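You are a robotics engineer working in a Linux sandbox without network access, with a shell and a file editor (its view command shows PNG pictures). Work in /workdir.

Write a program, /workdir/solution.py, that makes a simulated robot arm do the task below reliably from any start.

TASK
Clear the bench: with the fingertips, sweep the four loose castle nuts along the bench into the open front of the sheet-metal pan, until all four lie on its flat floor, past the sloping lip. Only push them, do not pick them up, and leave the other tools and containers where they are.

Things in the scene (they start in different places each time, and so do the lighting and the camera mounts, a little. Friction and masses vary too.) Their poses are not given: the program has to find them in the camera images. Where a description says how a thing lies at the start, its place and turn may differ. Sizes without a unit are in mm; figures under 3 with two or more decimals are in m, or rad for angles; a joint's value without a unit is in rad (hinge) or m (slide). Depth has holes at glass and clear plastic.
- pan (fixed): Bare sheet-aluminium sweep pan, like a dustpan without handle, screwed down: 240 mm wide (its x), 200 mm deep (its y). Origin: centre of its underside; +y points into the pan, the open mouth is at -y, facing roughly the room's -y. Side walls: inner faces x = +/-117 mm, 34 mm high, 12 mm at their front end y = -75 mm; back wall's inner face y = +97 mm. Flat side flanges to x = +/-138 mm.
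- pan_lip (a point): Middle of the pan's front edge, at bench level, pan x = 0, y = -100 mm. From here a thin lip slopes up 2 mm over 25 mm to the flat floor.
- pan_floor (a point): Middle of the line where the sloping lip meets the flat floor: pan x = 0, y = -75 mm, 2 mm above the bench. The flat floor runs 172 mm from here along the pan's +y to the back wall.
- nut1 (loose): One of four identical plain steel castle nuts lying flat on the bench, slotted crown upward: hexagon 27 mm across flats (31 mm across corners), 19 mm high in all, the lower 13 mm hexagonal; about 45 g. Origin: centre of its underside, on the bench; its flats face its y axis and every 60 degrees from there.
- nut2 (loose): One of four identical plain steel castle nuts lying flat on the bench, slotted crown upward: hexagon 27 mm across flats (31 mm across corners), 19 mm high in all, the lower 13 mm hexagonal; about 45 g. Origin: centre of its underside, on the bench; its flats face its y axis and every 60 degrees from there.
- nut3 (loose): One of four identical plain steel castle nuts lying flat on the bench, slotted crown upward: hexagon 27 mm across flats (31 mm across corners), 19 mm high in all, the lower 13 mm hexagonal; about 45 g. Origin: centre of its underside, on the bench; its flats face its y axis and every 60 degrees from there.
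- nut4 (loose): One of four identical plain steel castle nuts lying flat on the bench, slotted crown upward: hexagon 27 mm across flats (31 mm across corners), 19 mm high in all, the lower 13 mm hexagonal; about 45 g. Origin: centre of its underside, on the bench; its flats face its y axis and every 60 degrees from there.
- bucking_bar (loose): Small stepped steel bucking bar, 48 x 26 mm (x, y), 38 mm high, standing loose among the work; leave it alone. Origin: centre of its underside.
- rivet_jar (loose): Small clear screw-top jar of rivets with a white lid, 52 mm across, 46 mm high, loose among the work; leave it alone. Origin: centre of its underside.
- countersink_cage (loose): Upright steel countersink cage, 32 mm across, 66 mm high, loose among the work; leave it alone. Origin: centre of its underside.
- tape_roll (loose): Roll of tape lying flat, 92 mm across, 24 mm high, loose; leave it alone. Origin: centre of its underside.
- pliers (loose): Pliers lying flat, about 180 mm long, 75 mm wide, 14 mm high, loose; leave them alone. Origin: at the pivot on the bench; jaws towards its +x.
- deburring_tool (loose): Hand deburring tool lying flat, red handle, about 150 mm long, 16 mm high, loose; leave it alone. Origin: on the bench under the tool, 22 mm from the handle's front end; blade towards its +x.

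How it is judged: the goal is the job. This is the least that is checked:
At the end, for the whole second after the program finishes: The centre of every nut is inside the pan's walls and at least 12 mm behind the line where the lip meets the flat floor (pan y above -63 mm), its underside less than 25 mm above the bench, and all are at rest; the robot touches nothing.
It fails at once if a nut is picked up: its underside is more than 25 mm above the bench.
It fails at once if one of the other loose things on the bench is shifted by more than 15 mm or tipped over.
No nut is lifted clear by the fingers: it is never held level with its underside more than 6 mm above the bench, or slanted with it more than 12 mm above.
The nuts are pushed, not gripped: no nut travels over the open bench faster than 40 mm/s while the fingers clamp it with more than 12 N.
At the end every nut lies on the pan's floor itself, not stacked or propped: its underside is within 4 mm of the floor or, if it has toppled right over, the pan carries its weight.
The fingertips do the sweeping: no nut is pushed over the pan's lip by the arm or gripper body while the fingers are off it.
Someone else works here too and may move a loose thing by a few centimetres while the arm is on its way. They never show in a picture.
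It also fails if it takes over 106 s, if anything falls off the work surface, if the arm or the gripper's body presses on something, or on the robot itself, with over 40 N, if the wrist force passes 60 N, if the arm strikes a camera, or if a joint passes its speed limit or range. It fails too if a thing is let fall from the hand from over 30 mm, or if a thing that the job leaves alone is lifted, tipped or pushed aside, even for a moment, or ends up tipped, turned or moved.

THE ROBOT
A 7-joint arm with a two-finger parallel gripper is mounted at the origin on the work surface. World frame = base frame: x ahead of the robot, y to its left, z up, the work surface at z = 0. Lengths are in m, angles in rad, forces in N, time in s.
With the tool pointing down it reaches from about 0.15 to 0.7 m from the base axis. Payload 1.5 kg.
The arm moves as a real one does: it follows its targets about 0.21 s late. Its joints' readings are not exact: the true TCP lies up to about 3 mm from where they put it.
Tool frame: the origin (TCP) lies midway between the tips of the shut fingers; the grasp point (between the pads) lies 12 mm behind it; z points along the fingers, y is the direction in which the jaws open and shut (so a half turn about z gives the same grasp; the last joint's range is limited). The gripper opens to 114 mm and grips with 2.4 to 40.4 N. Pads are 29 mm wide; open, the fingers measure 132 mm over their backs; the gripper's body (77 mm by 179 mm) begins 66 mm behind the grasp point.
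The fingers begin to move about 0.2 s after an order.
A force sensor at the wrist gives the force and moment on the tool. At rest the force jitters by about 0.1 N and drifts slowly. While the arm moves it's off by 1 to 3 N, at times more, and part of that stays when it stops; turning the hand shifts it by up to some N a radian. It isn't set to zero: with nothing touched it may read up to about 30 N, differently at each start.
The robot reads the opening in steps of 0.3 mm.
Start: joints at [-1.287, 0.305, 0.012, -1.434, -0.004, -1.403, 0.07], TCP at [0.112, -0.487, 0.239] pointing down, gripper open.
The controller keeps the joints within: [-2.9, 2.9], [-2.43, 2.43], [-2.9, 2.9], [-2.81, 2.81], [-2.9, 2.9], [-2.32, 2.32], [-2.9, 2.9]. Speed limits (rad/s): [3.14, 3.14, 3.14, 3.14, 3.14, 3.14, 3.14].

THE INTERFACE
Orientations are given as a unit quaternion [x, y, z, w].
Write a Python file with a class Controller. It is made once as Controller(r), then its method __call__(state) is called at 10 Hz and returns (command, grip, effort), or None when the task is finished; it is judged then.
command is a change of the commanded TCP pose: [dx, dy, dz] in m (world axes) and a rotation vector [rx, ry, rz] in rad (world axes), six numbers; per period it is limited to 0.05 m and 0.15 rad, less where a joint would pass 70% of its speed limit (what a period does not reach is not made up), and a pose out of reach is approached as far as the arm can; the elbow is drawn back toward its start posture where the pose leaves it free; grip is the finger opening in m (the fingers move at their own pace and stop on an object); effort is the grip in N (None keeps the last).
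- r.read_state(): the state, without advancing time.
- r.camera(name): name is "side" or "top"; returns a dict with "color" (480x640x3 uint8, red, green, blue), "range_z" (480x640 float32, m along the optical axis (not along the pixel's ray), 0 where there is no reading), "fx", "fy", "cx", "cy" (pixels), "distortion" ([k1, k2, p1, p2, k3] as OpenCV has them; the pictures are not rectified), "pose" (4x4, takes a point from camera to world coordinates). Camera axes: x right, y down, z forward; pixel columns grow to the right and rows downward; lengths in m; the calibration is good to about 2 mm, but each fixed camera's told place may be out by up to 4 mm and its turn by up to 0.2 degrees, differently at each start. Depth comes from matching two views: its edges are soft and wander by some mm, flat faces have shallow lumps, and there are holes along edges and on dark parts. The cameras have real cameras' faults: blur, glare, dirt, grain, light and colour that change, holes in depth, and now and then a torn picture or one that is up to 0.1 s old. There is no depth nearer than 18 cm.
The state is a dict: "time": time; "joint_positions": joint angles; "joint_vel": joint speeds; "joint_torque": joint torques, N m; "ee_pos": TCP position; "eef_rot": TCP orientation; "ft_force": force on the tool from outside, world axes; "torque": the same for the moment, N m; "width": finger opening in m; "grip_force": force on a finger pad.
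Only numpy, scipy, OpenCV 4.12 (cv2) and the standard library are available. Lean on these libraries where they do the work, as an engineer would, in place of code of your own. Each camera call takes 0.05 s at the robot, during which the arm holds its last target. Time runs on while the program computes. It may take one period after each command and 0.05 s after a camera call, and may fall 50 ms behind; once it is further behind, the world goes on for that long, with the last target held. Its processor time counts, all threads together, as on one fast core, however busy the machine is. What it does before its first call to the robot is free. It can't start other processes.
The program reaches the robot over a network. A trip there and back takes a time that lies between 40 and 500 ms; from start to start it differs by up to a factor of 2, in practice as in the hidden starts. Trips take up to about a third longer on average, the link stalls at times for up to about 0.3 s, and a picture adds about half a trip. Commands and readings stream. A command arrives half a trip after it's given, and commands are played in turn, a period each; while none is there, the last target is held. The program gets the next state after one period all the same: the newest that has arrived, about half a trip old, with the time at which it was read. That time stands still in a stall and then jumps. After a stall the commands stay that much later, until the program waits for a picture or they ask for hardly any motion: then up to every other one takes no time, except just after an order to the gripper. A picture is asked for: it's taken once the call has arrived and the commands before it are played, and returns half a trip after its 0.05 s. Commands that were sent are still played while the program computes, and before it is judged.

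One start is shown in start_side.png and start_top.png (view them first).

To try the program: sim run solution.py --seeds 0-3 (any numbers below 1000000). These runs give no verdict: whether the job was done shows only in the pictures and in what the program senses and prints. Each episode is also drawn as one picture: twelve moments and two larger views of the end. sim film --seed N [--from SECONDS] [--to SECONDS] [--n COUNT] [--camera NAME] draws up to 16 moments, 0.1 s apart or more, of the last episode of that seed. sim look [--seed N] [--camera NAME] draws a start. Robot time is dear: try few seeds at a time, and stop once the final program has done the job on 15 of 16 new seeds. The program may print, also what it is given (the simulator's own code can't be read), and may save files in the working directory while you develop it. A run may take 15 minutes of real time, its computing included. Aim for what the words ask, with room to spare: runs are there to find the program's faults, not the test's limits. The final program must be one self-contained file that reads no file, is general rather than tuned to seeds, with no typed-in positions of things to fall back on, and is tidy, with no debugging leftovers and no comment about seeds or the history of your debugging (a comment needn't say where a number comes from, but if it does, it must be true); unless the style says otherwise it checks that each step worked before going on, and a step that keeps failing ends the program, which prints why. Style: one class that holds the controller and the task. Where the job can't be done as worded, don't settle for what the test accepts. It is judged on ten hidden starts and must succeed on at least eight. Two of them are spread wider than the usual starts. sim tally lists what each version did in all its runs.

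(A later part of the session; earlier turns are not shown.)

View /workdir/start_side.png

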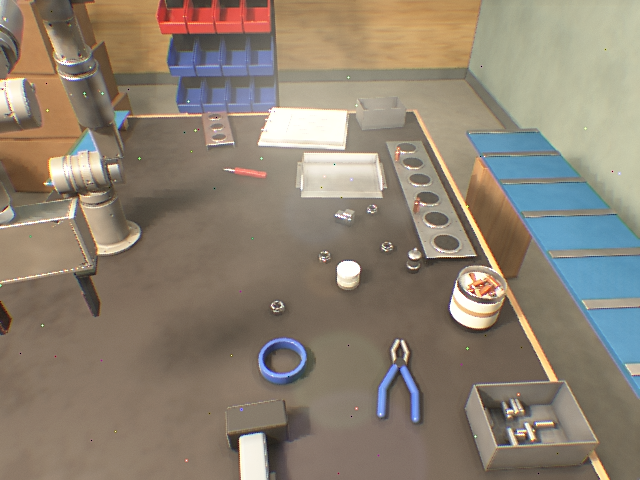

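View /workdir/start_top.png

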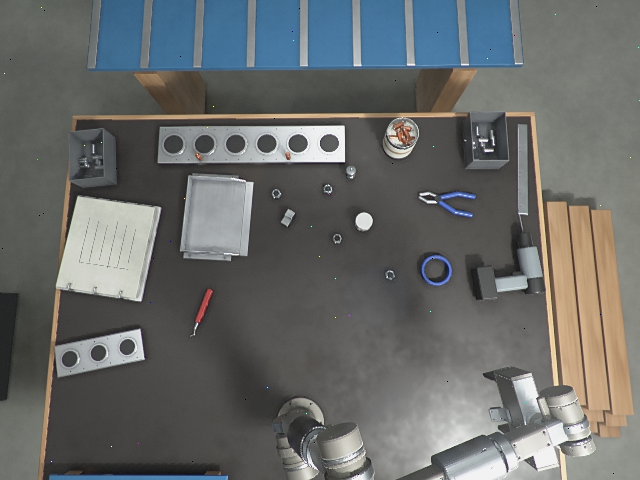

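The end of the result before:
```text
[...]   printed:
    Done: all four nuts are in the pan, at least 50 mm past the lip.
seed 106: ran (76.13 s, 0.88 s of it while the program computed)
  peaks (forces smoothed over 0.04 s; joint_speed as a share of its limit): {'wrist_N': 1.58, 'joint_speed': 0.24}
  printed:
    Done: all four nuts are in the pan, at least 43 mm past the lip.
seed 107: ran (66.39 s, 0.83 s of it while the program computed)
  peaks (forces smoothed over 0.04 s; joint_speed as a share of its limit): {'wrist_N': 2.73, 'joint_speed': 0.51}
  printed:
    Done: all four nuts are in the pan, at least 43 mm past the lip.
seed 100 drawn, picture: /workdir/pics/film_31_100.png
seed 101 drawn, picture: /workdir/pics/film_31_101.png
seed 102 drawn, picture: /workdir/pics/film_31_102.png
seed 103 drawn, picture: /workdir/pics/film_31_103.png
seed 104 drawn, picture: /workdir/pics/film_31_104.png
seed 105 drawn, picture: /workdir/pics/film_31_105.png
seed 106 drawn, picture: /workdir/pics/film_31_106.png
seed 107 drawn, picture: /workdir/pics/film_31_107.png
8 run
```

```bash
cd /workdir; sim run solution.py --seeds 108-115; for s in $(seq 100 115); do sim look --seed $s --camera top >/dev/null; done
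cat > dev/cmp.py <<'E'
import cv2,numpy as np,glob
T=[]
for s in range(100,116):
    f=cv2.imread(glob.glob(f'pics/film_*_{s}.png')[0]); e=cv2.resize(f[675:1125,:600],(640,480),interpolation=2); a=cv2.imread(f'pics/look_{s}.png')
    g=lambda i:cv2.cvtColor(i,6).astype(np.float32); n=lambda a:np.clip((a-cv2.GaussianBlur(a,(0,0),15))/(cv2.GaussianBlur(a,(0,0),15)+20)*110+100,0,255).astype(np.uint8)
    o=np.dstack([n(g(e)),n(g(e)),n(g(a))]); c=lambda i:cv2.resize(i[130:350,150:490],None,fx=1.45,fy=1.45,interpolation=2)
    t=np.hstack([c(e),c(o)]); cv2.putText(t,str(s),(5,20),0,.7,(0,255,255),2); T.append(t)
for k in(0,1): cv2.imwrite(f'm{k}.png',np.vstack([np.hstack(T[8*k+i:8*k+i+2]) for i in range(0,8,2)]))
E
python3 dev/cmp.py
```

View /workdir/m0.png

View /workdir/m1.png

```text
seed 108: ran (70.24 s, 0.87 s of it while the program computed)
  peaks (forces smoothed over 0.04 s; joint_speed as a share of its limit): {'wrist_N': 1.58, 'joint_speed': 0.31}; upsets: ['nut1 was moved 27 mm at 4.3 s']
  printed:
    Done: all four nuts are in the pan, at least 47 mm past the lip.
seed 109: ran (65.63 s, 0.84 s of it while the program computed)
  peaks (forces smoothed over 0.04 s; joint_speed as a share of its limit): {'wrist_N': 1.91, 'joint_speed': 0.32}
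  printed:
    Done: all four nuts are in the pan, at least 47 mm past the lip.
seed 110: ran (59.9 s, 0.72 s of it while the program computed)
  peaks (forces smoothed over 0.04 s; joint_speed as a share of its limit): {'wrist_N': 1.76, 'joint_speed': 0.47}
  printed:
    Done: all four nuts are in the pan, at least 47 mm past the lip.
seed 111: ran (67.12 s, 0.82 s of it while the program computed)
  peaks (forces smoothed over 0.04 s; joint_speed as a share of its limit): {'wrist_N': 2.09, 'joint_speed': 0.3}
  printed:
    Done: all four nuts are in the pan, at least 43 mm past the lip.
seed 112: ran (57.78 s, 0.75 s of it while the program computed)
  peaks (forces smoothed over 0.04 s; joint_speed as a share of its limit): {'wrist_N': 3.04, 'joint_speed': 0.35}
  printed:
    Done: all four nuts are in the pan, at least 45 mm past the lip.
seed 113: ran (66.18 s, 0.8 s of it while the program computed)
  peaks (forces smoothed over 0.04 s; joint_speed as a share of its limit): {'wrist_N': 2.93, 'joint_speed': 0.58}
  printed:
    Done: all four nuts are in the pan, at least 43 mm past the lip.
seed 114: ran (75.38 s, 0.8 s of it while the program computed)
  peaks (forces smoothed over 0.04 s; joint_speed as a share of its limit): {'wrist_N': 1.68, 'joint_speed': 0.32}
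  printed:
    Done: all four nuts are in the pan, at least 43 mm past the lip.
seed 115: ran (69.28 s, 0.81 s of it while the program computed)
  peaks (forces smoothed over 0.04 s; joint_speed as a share of its limit): {'wrist_N': 1.57, 'joint_speed': 0.29}
  printed:
    Done: all four nuts are in the pan, at least 49 mm past the lip.
seed 108 drawn, picture: /workdir/pics/film_39_108.png
seed 109 drawn, picture: /workdir/pics/film_39_109.png
seed 110 drawn, picture: /workdir/pics/film_39_110.png
seed 111 drawn, picture: /workdir/pics/film_39_111.png
seed 112 drawn, picture: /workdir/pics/film_39_112.png
seed 113 drawn, picture: /workdir/pics/film_39_113.png
seed 114 drawn, picture: /workdir/pics/film_39_114.png
seed 115 drawn, picture: /workdir/pics/film_39_115.png
8 run
[ WARN:0@0.068] global loadsave.cpp:275 findDecoder imread_('pics/look_100.png'): can't open/read file: check file path/integrity
Traceback (most recent call last):
  File "/workdir/dev/cmp.py", line 6, in <module>
    o=np.dstack([n(g(e)),n(g(e)),n(g(a))]); c=lambda i:cv2.resize(i[130:350,150:490],None,fx=1.45,fy=1.45,interpolation=2)
                                   ~^^^
  File "/workdir/dev/cmp.py", line 5, in <lambda>
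    g=lambda i:cv2.cvtColor(i,6).astype(np.float32); n=lambda a:np.clip((a-cv2.GaussianBlur(a,(0,0),15))/(cv2.GaussianBlur(a,(0,0),15)+20)*110+100,0,255).astype(np.uint8)
               ~~~~~~~~~~~~^^^^^
cv2.error: OpenCV(4.12.0) /io/opencv/modules/imgproc/src/color.cpp:199: error: (-215:Assertion failed) !_src.empty() in function 'cvtColor'
```

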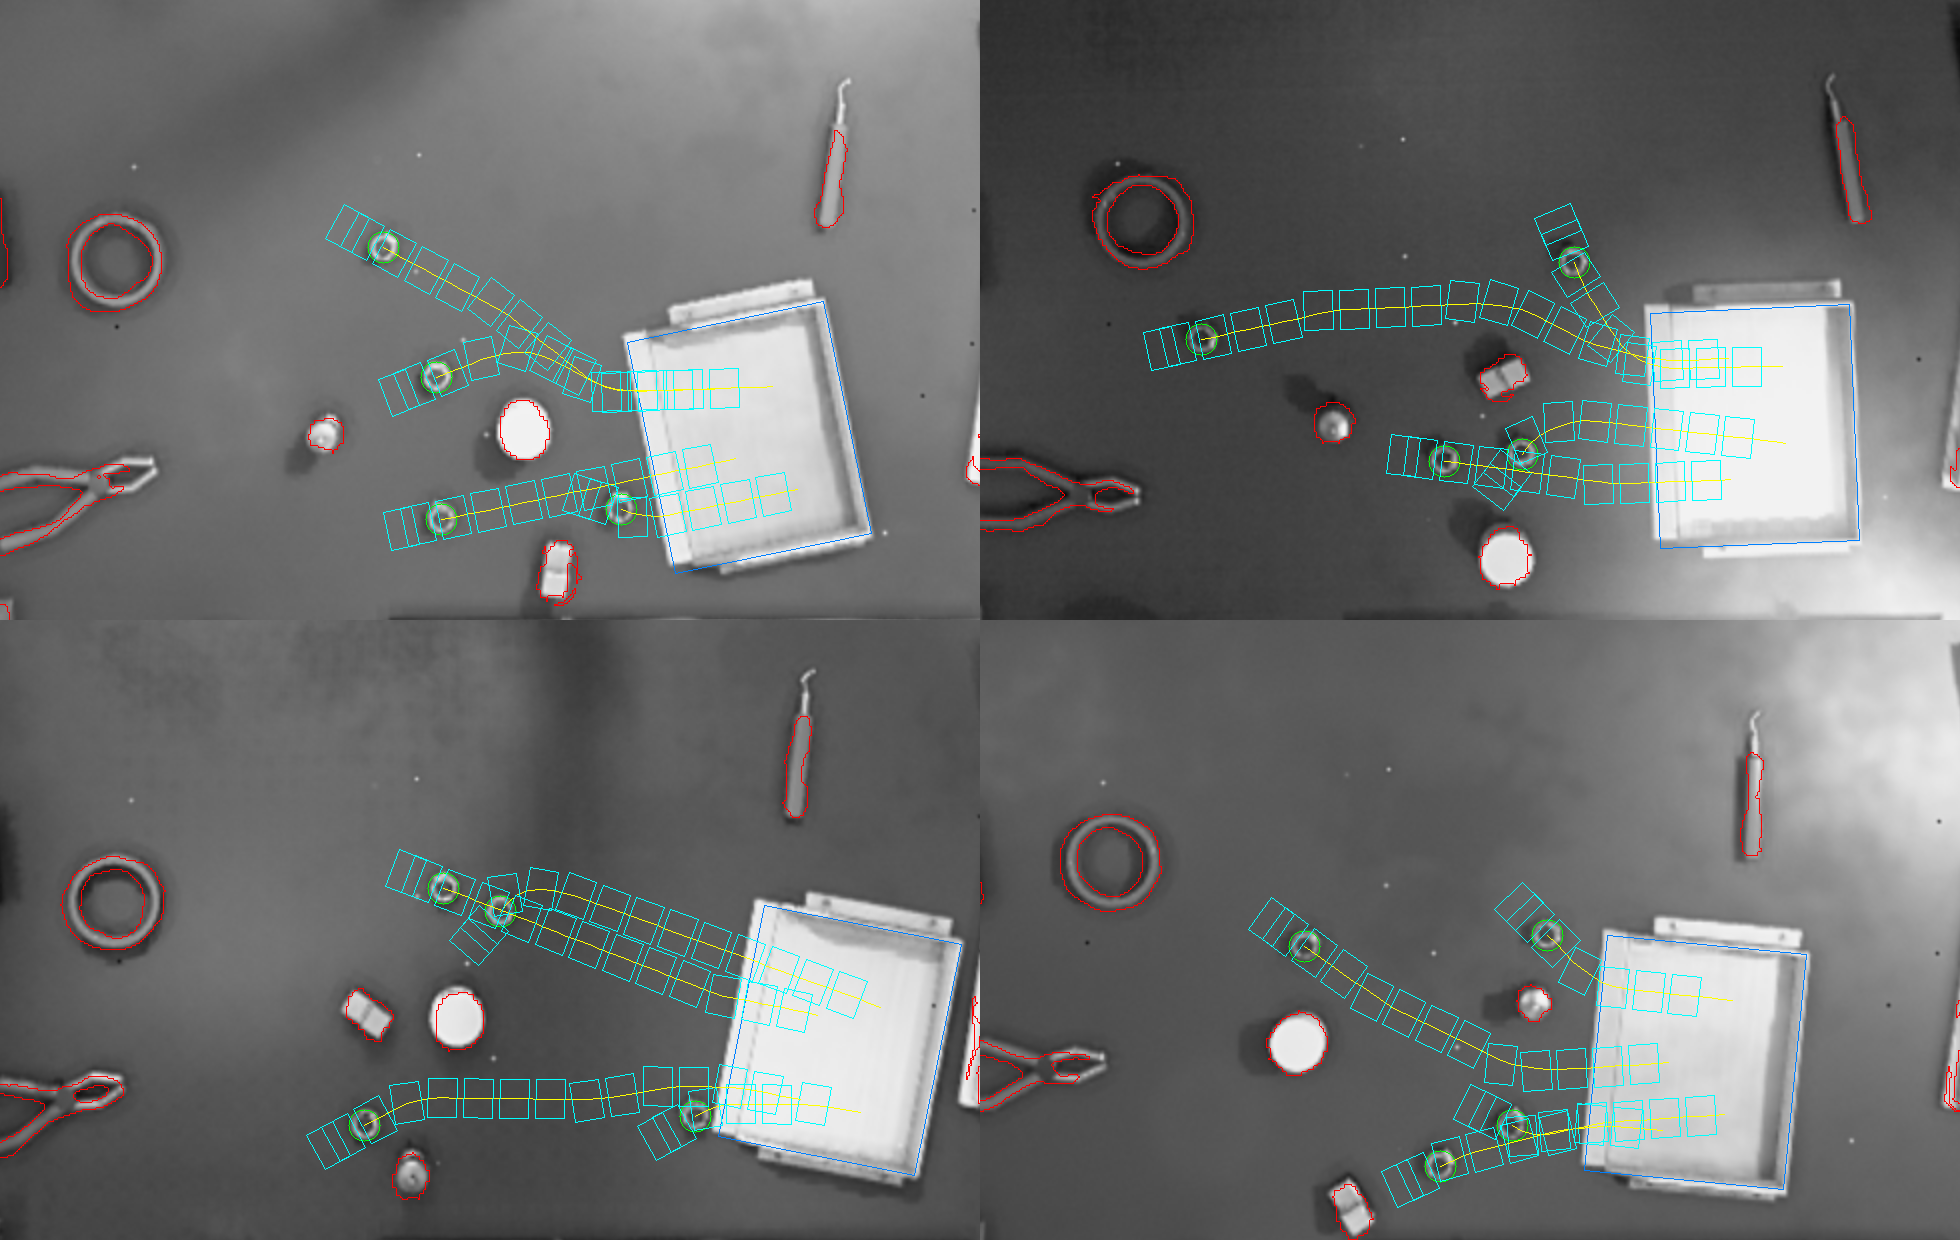

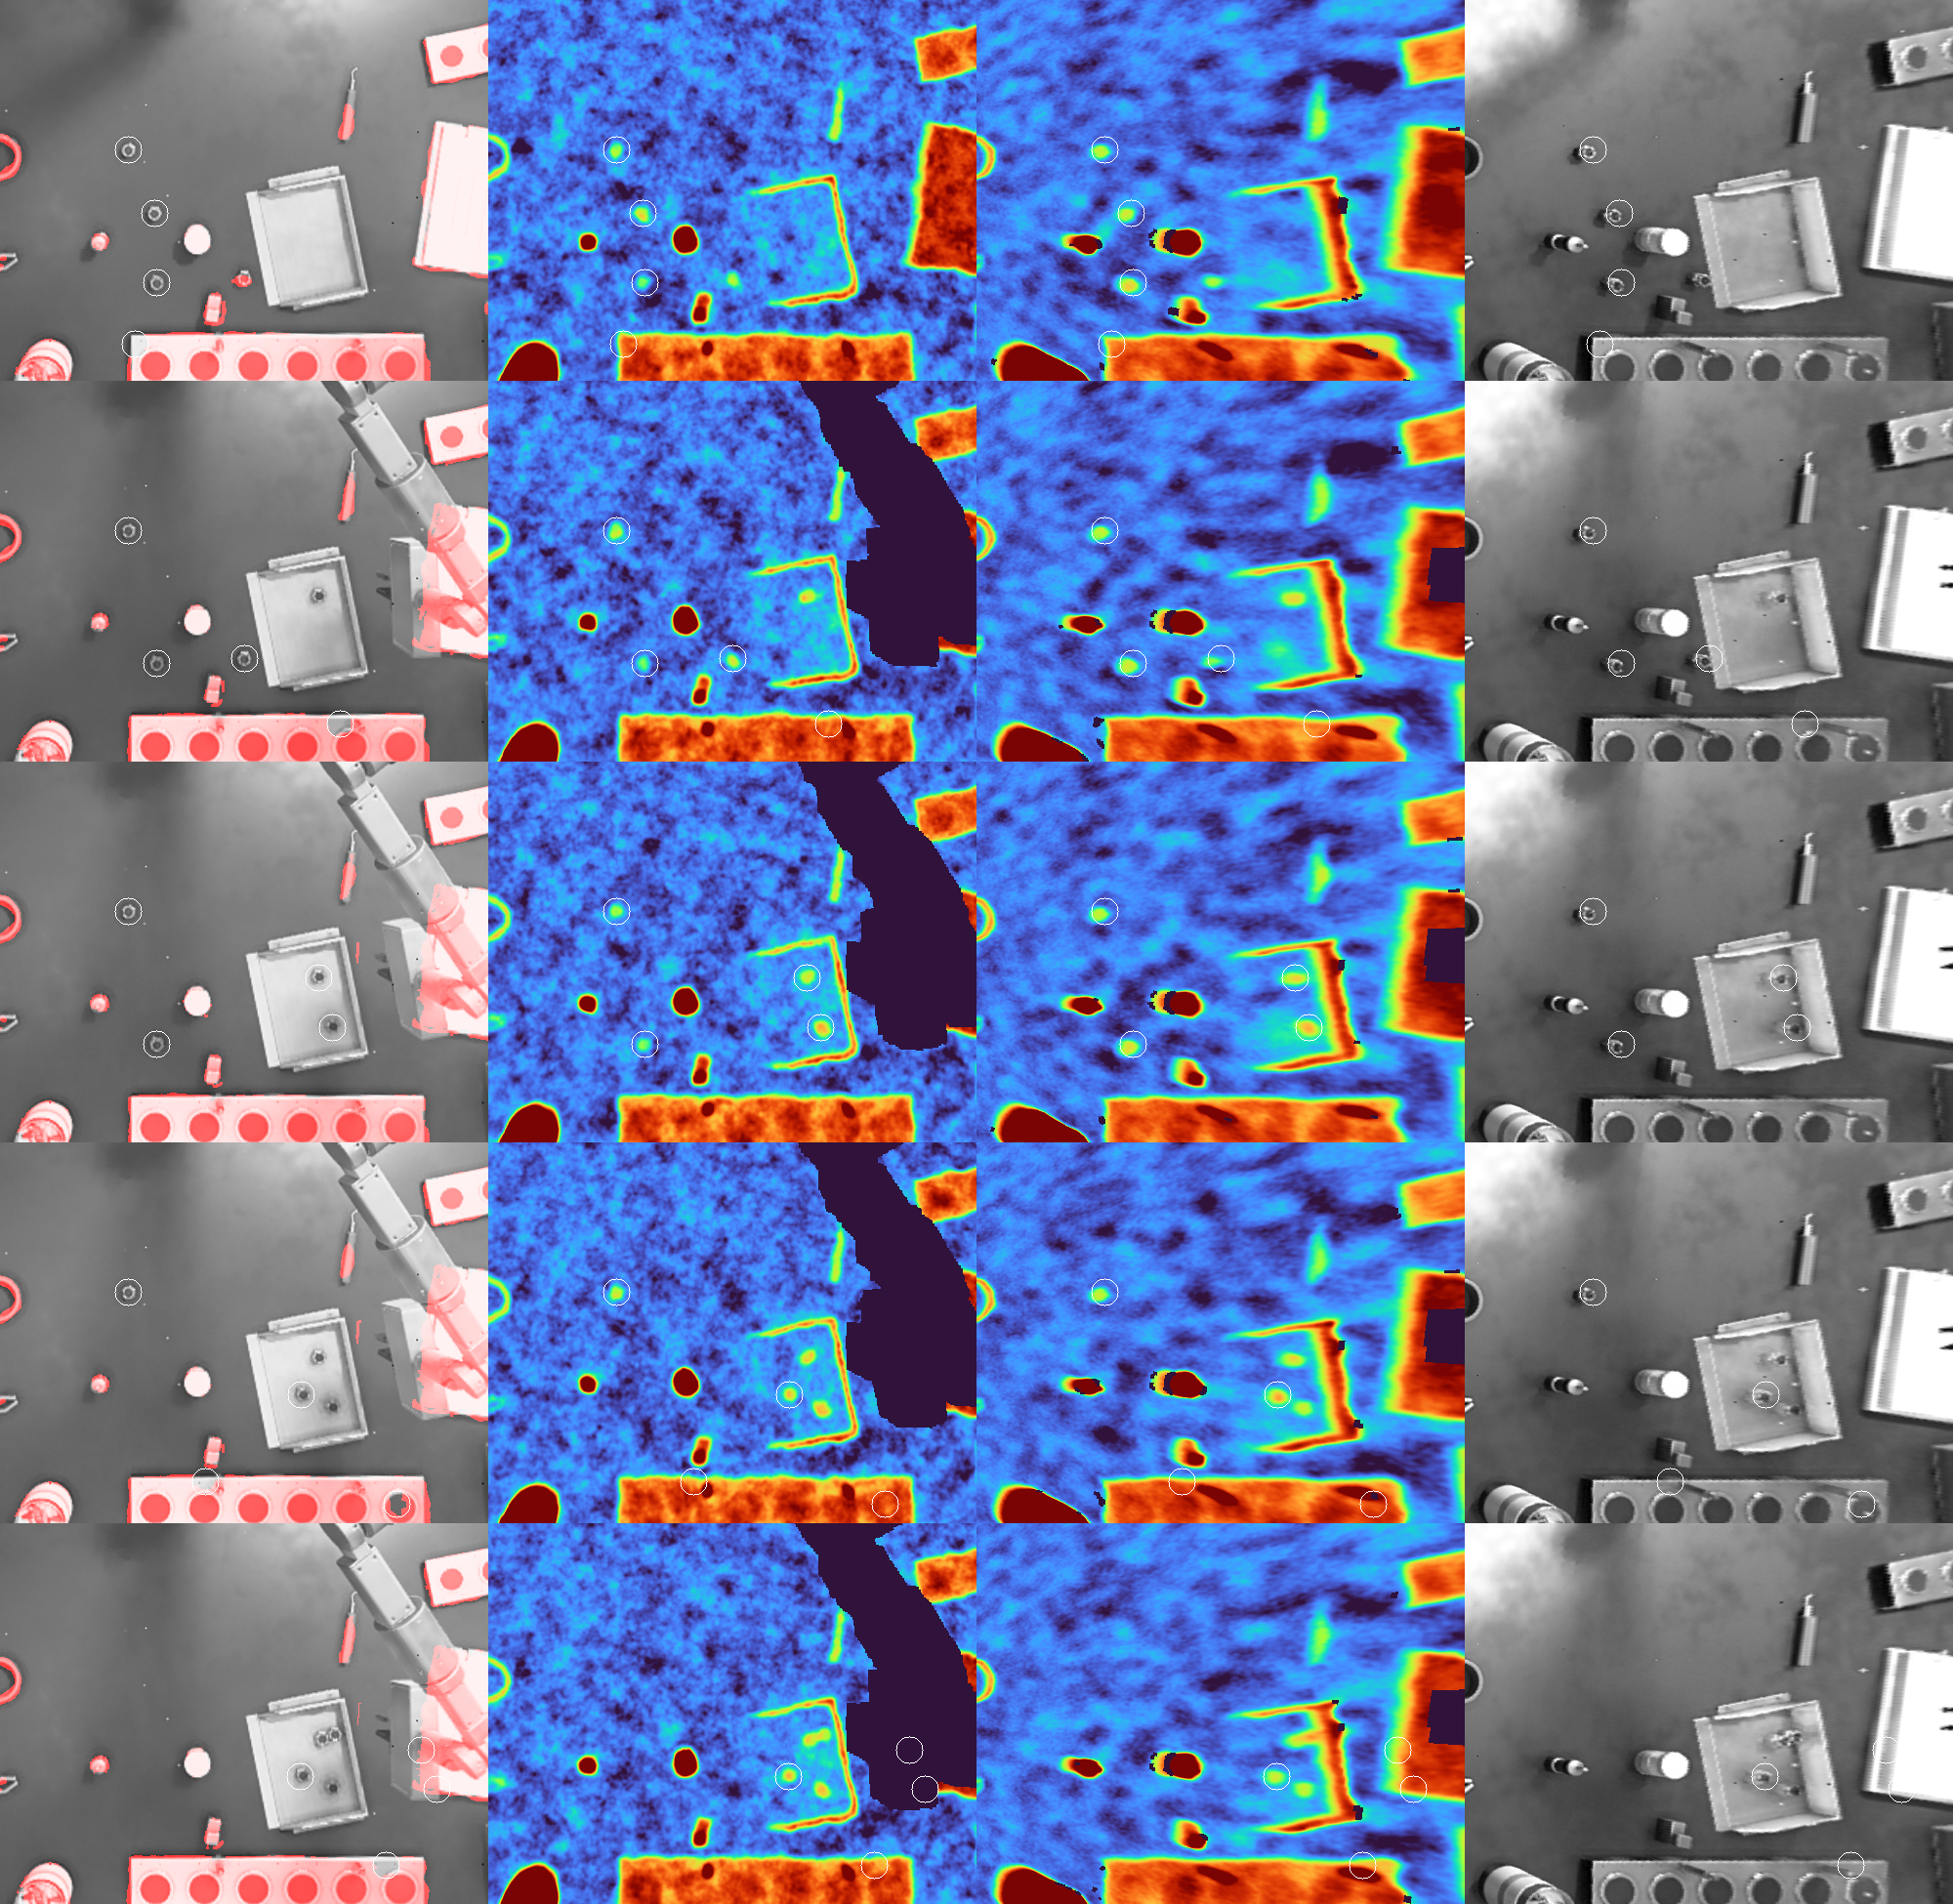

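```bash
cd /workdir; ls pics | grep look; sed -i "s|cv2.imread(f'pics/look_{s}.png')|cv2.imread(LK[s-100])|; s|^T=\[\]|T=[]; LK=sorted(glob.glob('pics/look_*'),key=lambda f:int(f[10:-4]))[-16:]|" dev/cmp.py; rm m0.png m1.png; python3 dev/cmp.py
```

View /workdir/m0.png

View /workdir/m1.png

```text
look_1.png
look_10.png
look_11.png
look_12.png
look_13.png
look_14.png
look_15.png
look_16.png
look_17.png
look_18.png
look_19.png
look_2.png
look_20.png
look_21.png
look_22.png
look_3.png
look_4.png
look_5.png
look_6.png
look_7.png
look_8.png
look_9.png
```

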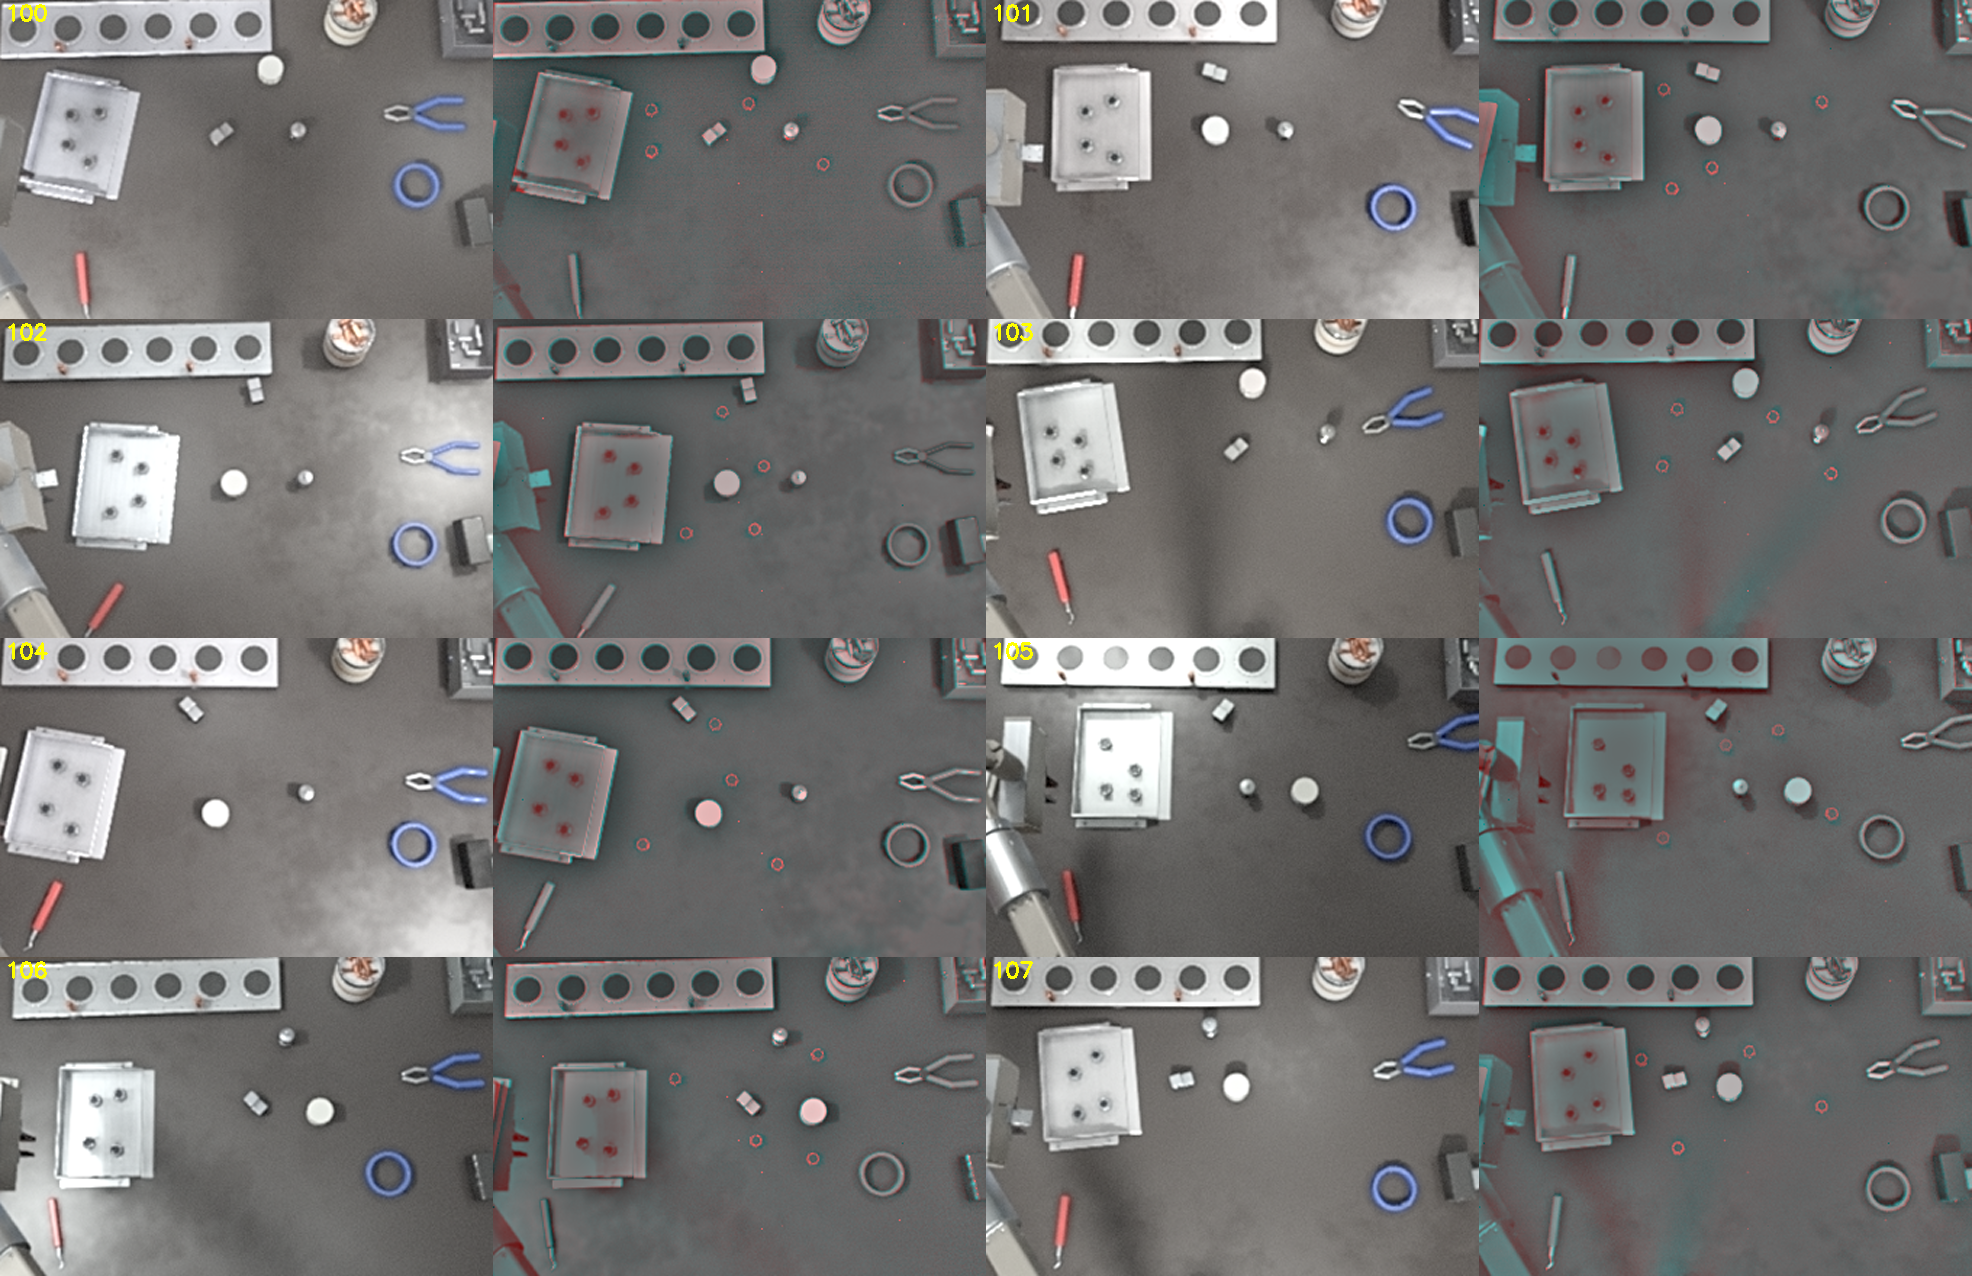

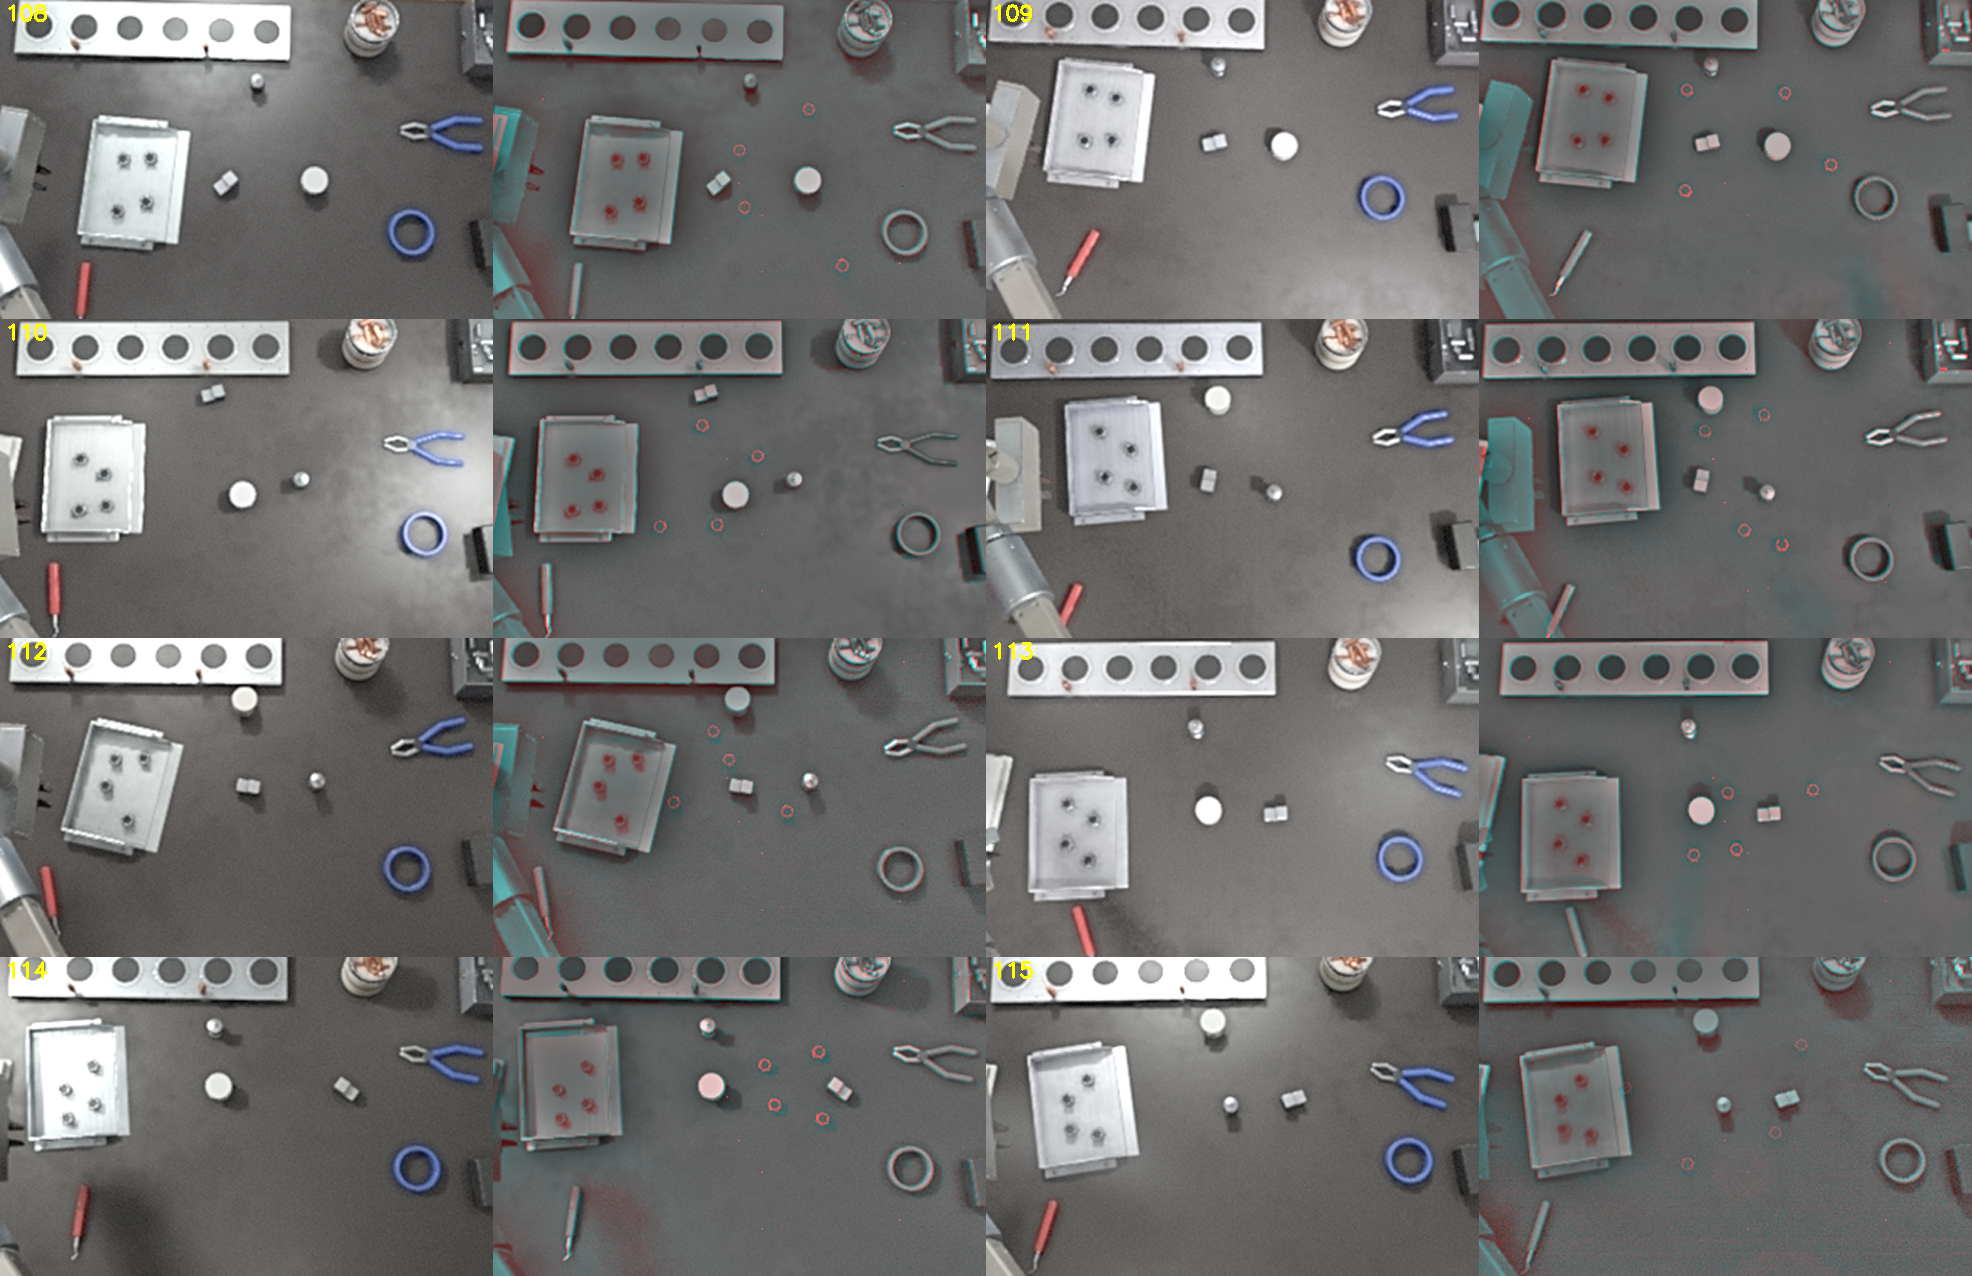

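```bash
cd /workdir; sim tally; rm -rf data old m.png m0.png m1.png __pycache__; grep -nE "seed|pickle|open\(|debug" solution.py; ls
```

```text
version 1, dev/grab.py: 1 runs, on seeds 1; peak wrist force 0 N, highest fall 0 mm, largest shift of a thing to be left alone 0 mm
version 2, dev/grab.py: 7 runs, on seeds 2-8; peak wrist force 0 N, highest fall 0 mm, largest shift of a thing to be left alone 0 mm
version 3, dev/probe.py: 1 runs, on seeds 1; peak wrist force 1 N, highest fall 0 mm, largest shift of a thing to be left alone 0 mm
version 4, dev/t.py: 2 runs, on seeds 1-2; peak wrist force 3 N, highest fall 0 mm, largest shift of a thing to be left alone 0 mm
version 5, dev/t.py: 4 runs, on seeds 3-6; peak wrist force 3 N, highest fall 0 mm, largest shift of a thing to be left alone 0 mm
version 6, dev/t.py: 6 runs, on seeds 7-12; peak wrist force 3 N, highest fall 0 mm, largest shift of a thing to be left alone 0 mm
version 7, dev/t2.py: 1 runs, on seeds 9; peak wrist force 2 N, highest fall 0 mm, largest shift of a thing to be left alone 0 mm
version 8, dev/t.py: 1 runs, on seeds 11; peak wrist force 2 N, highest fall 0 mm, largest shift of a thing to be left alone 0 mm
version 9, solution.py as it stands: 16 runs, on seeds 100-115; peak wrist force 3 N, highest fall 0 mm, largest shift of a thing to be left alone 0 mm
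dev
pics
solution.py
start_side.png
start_top.png
```

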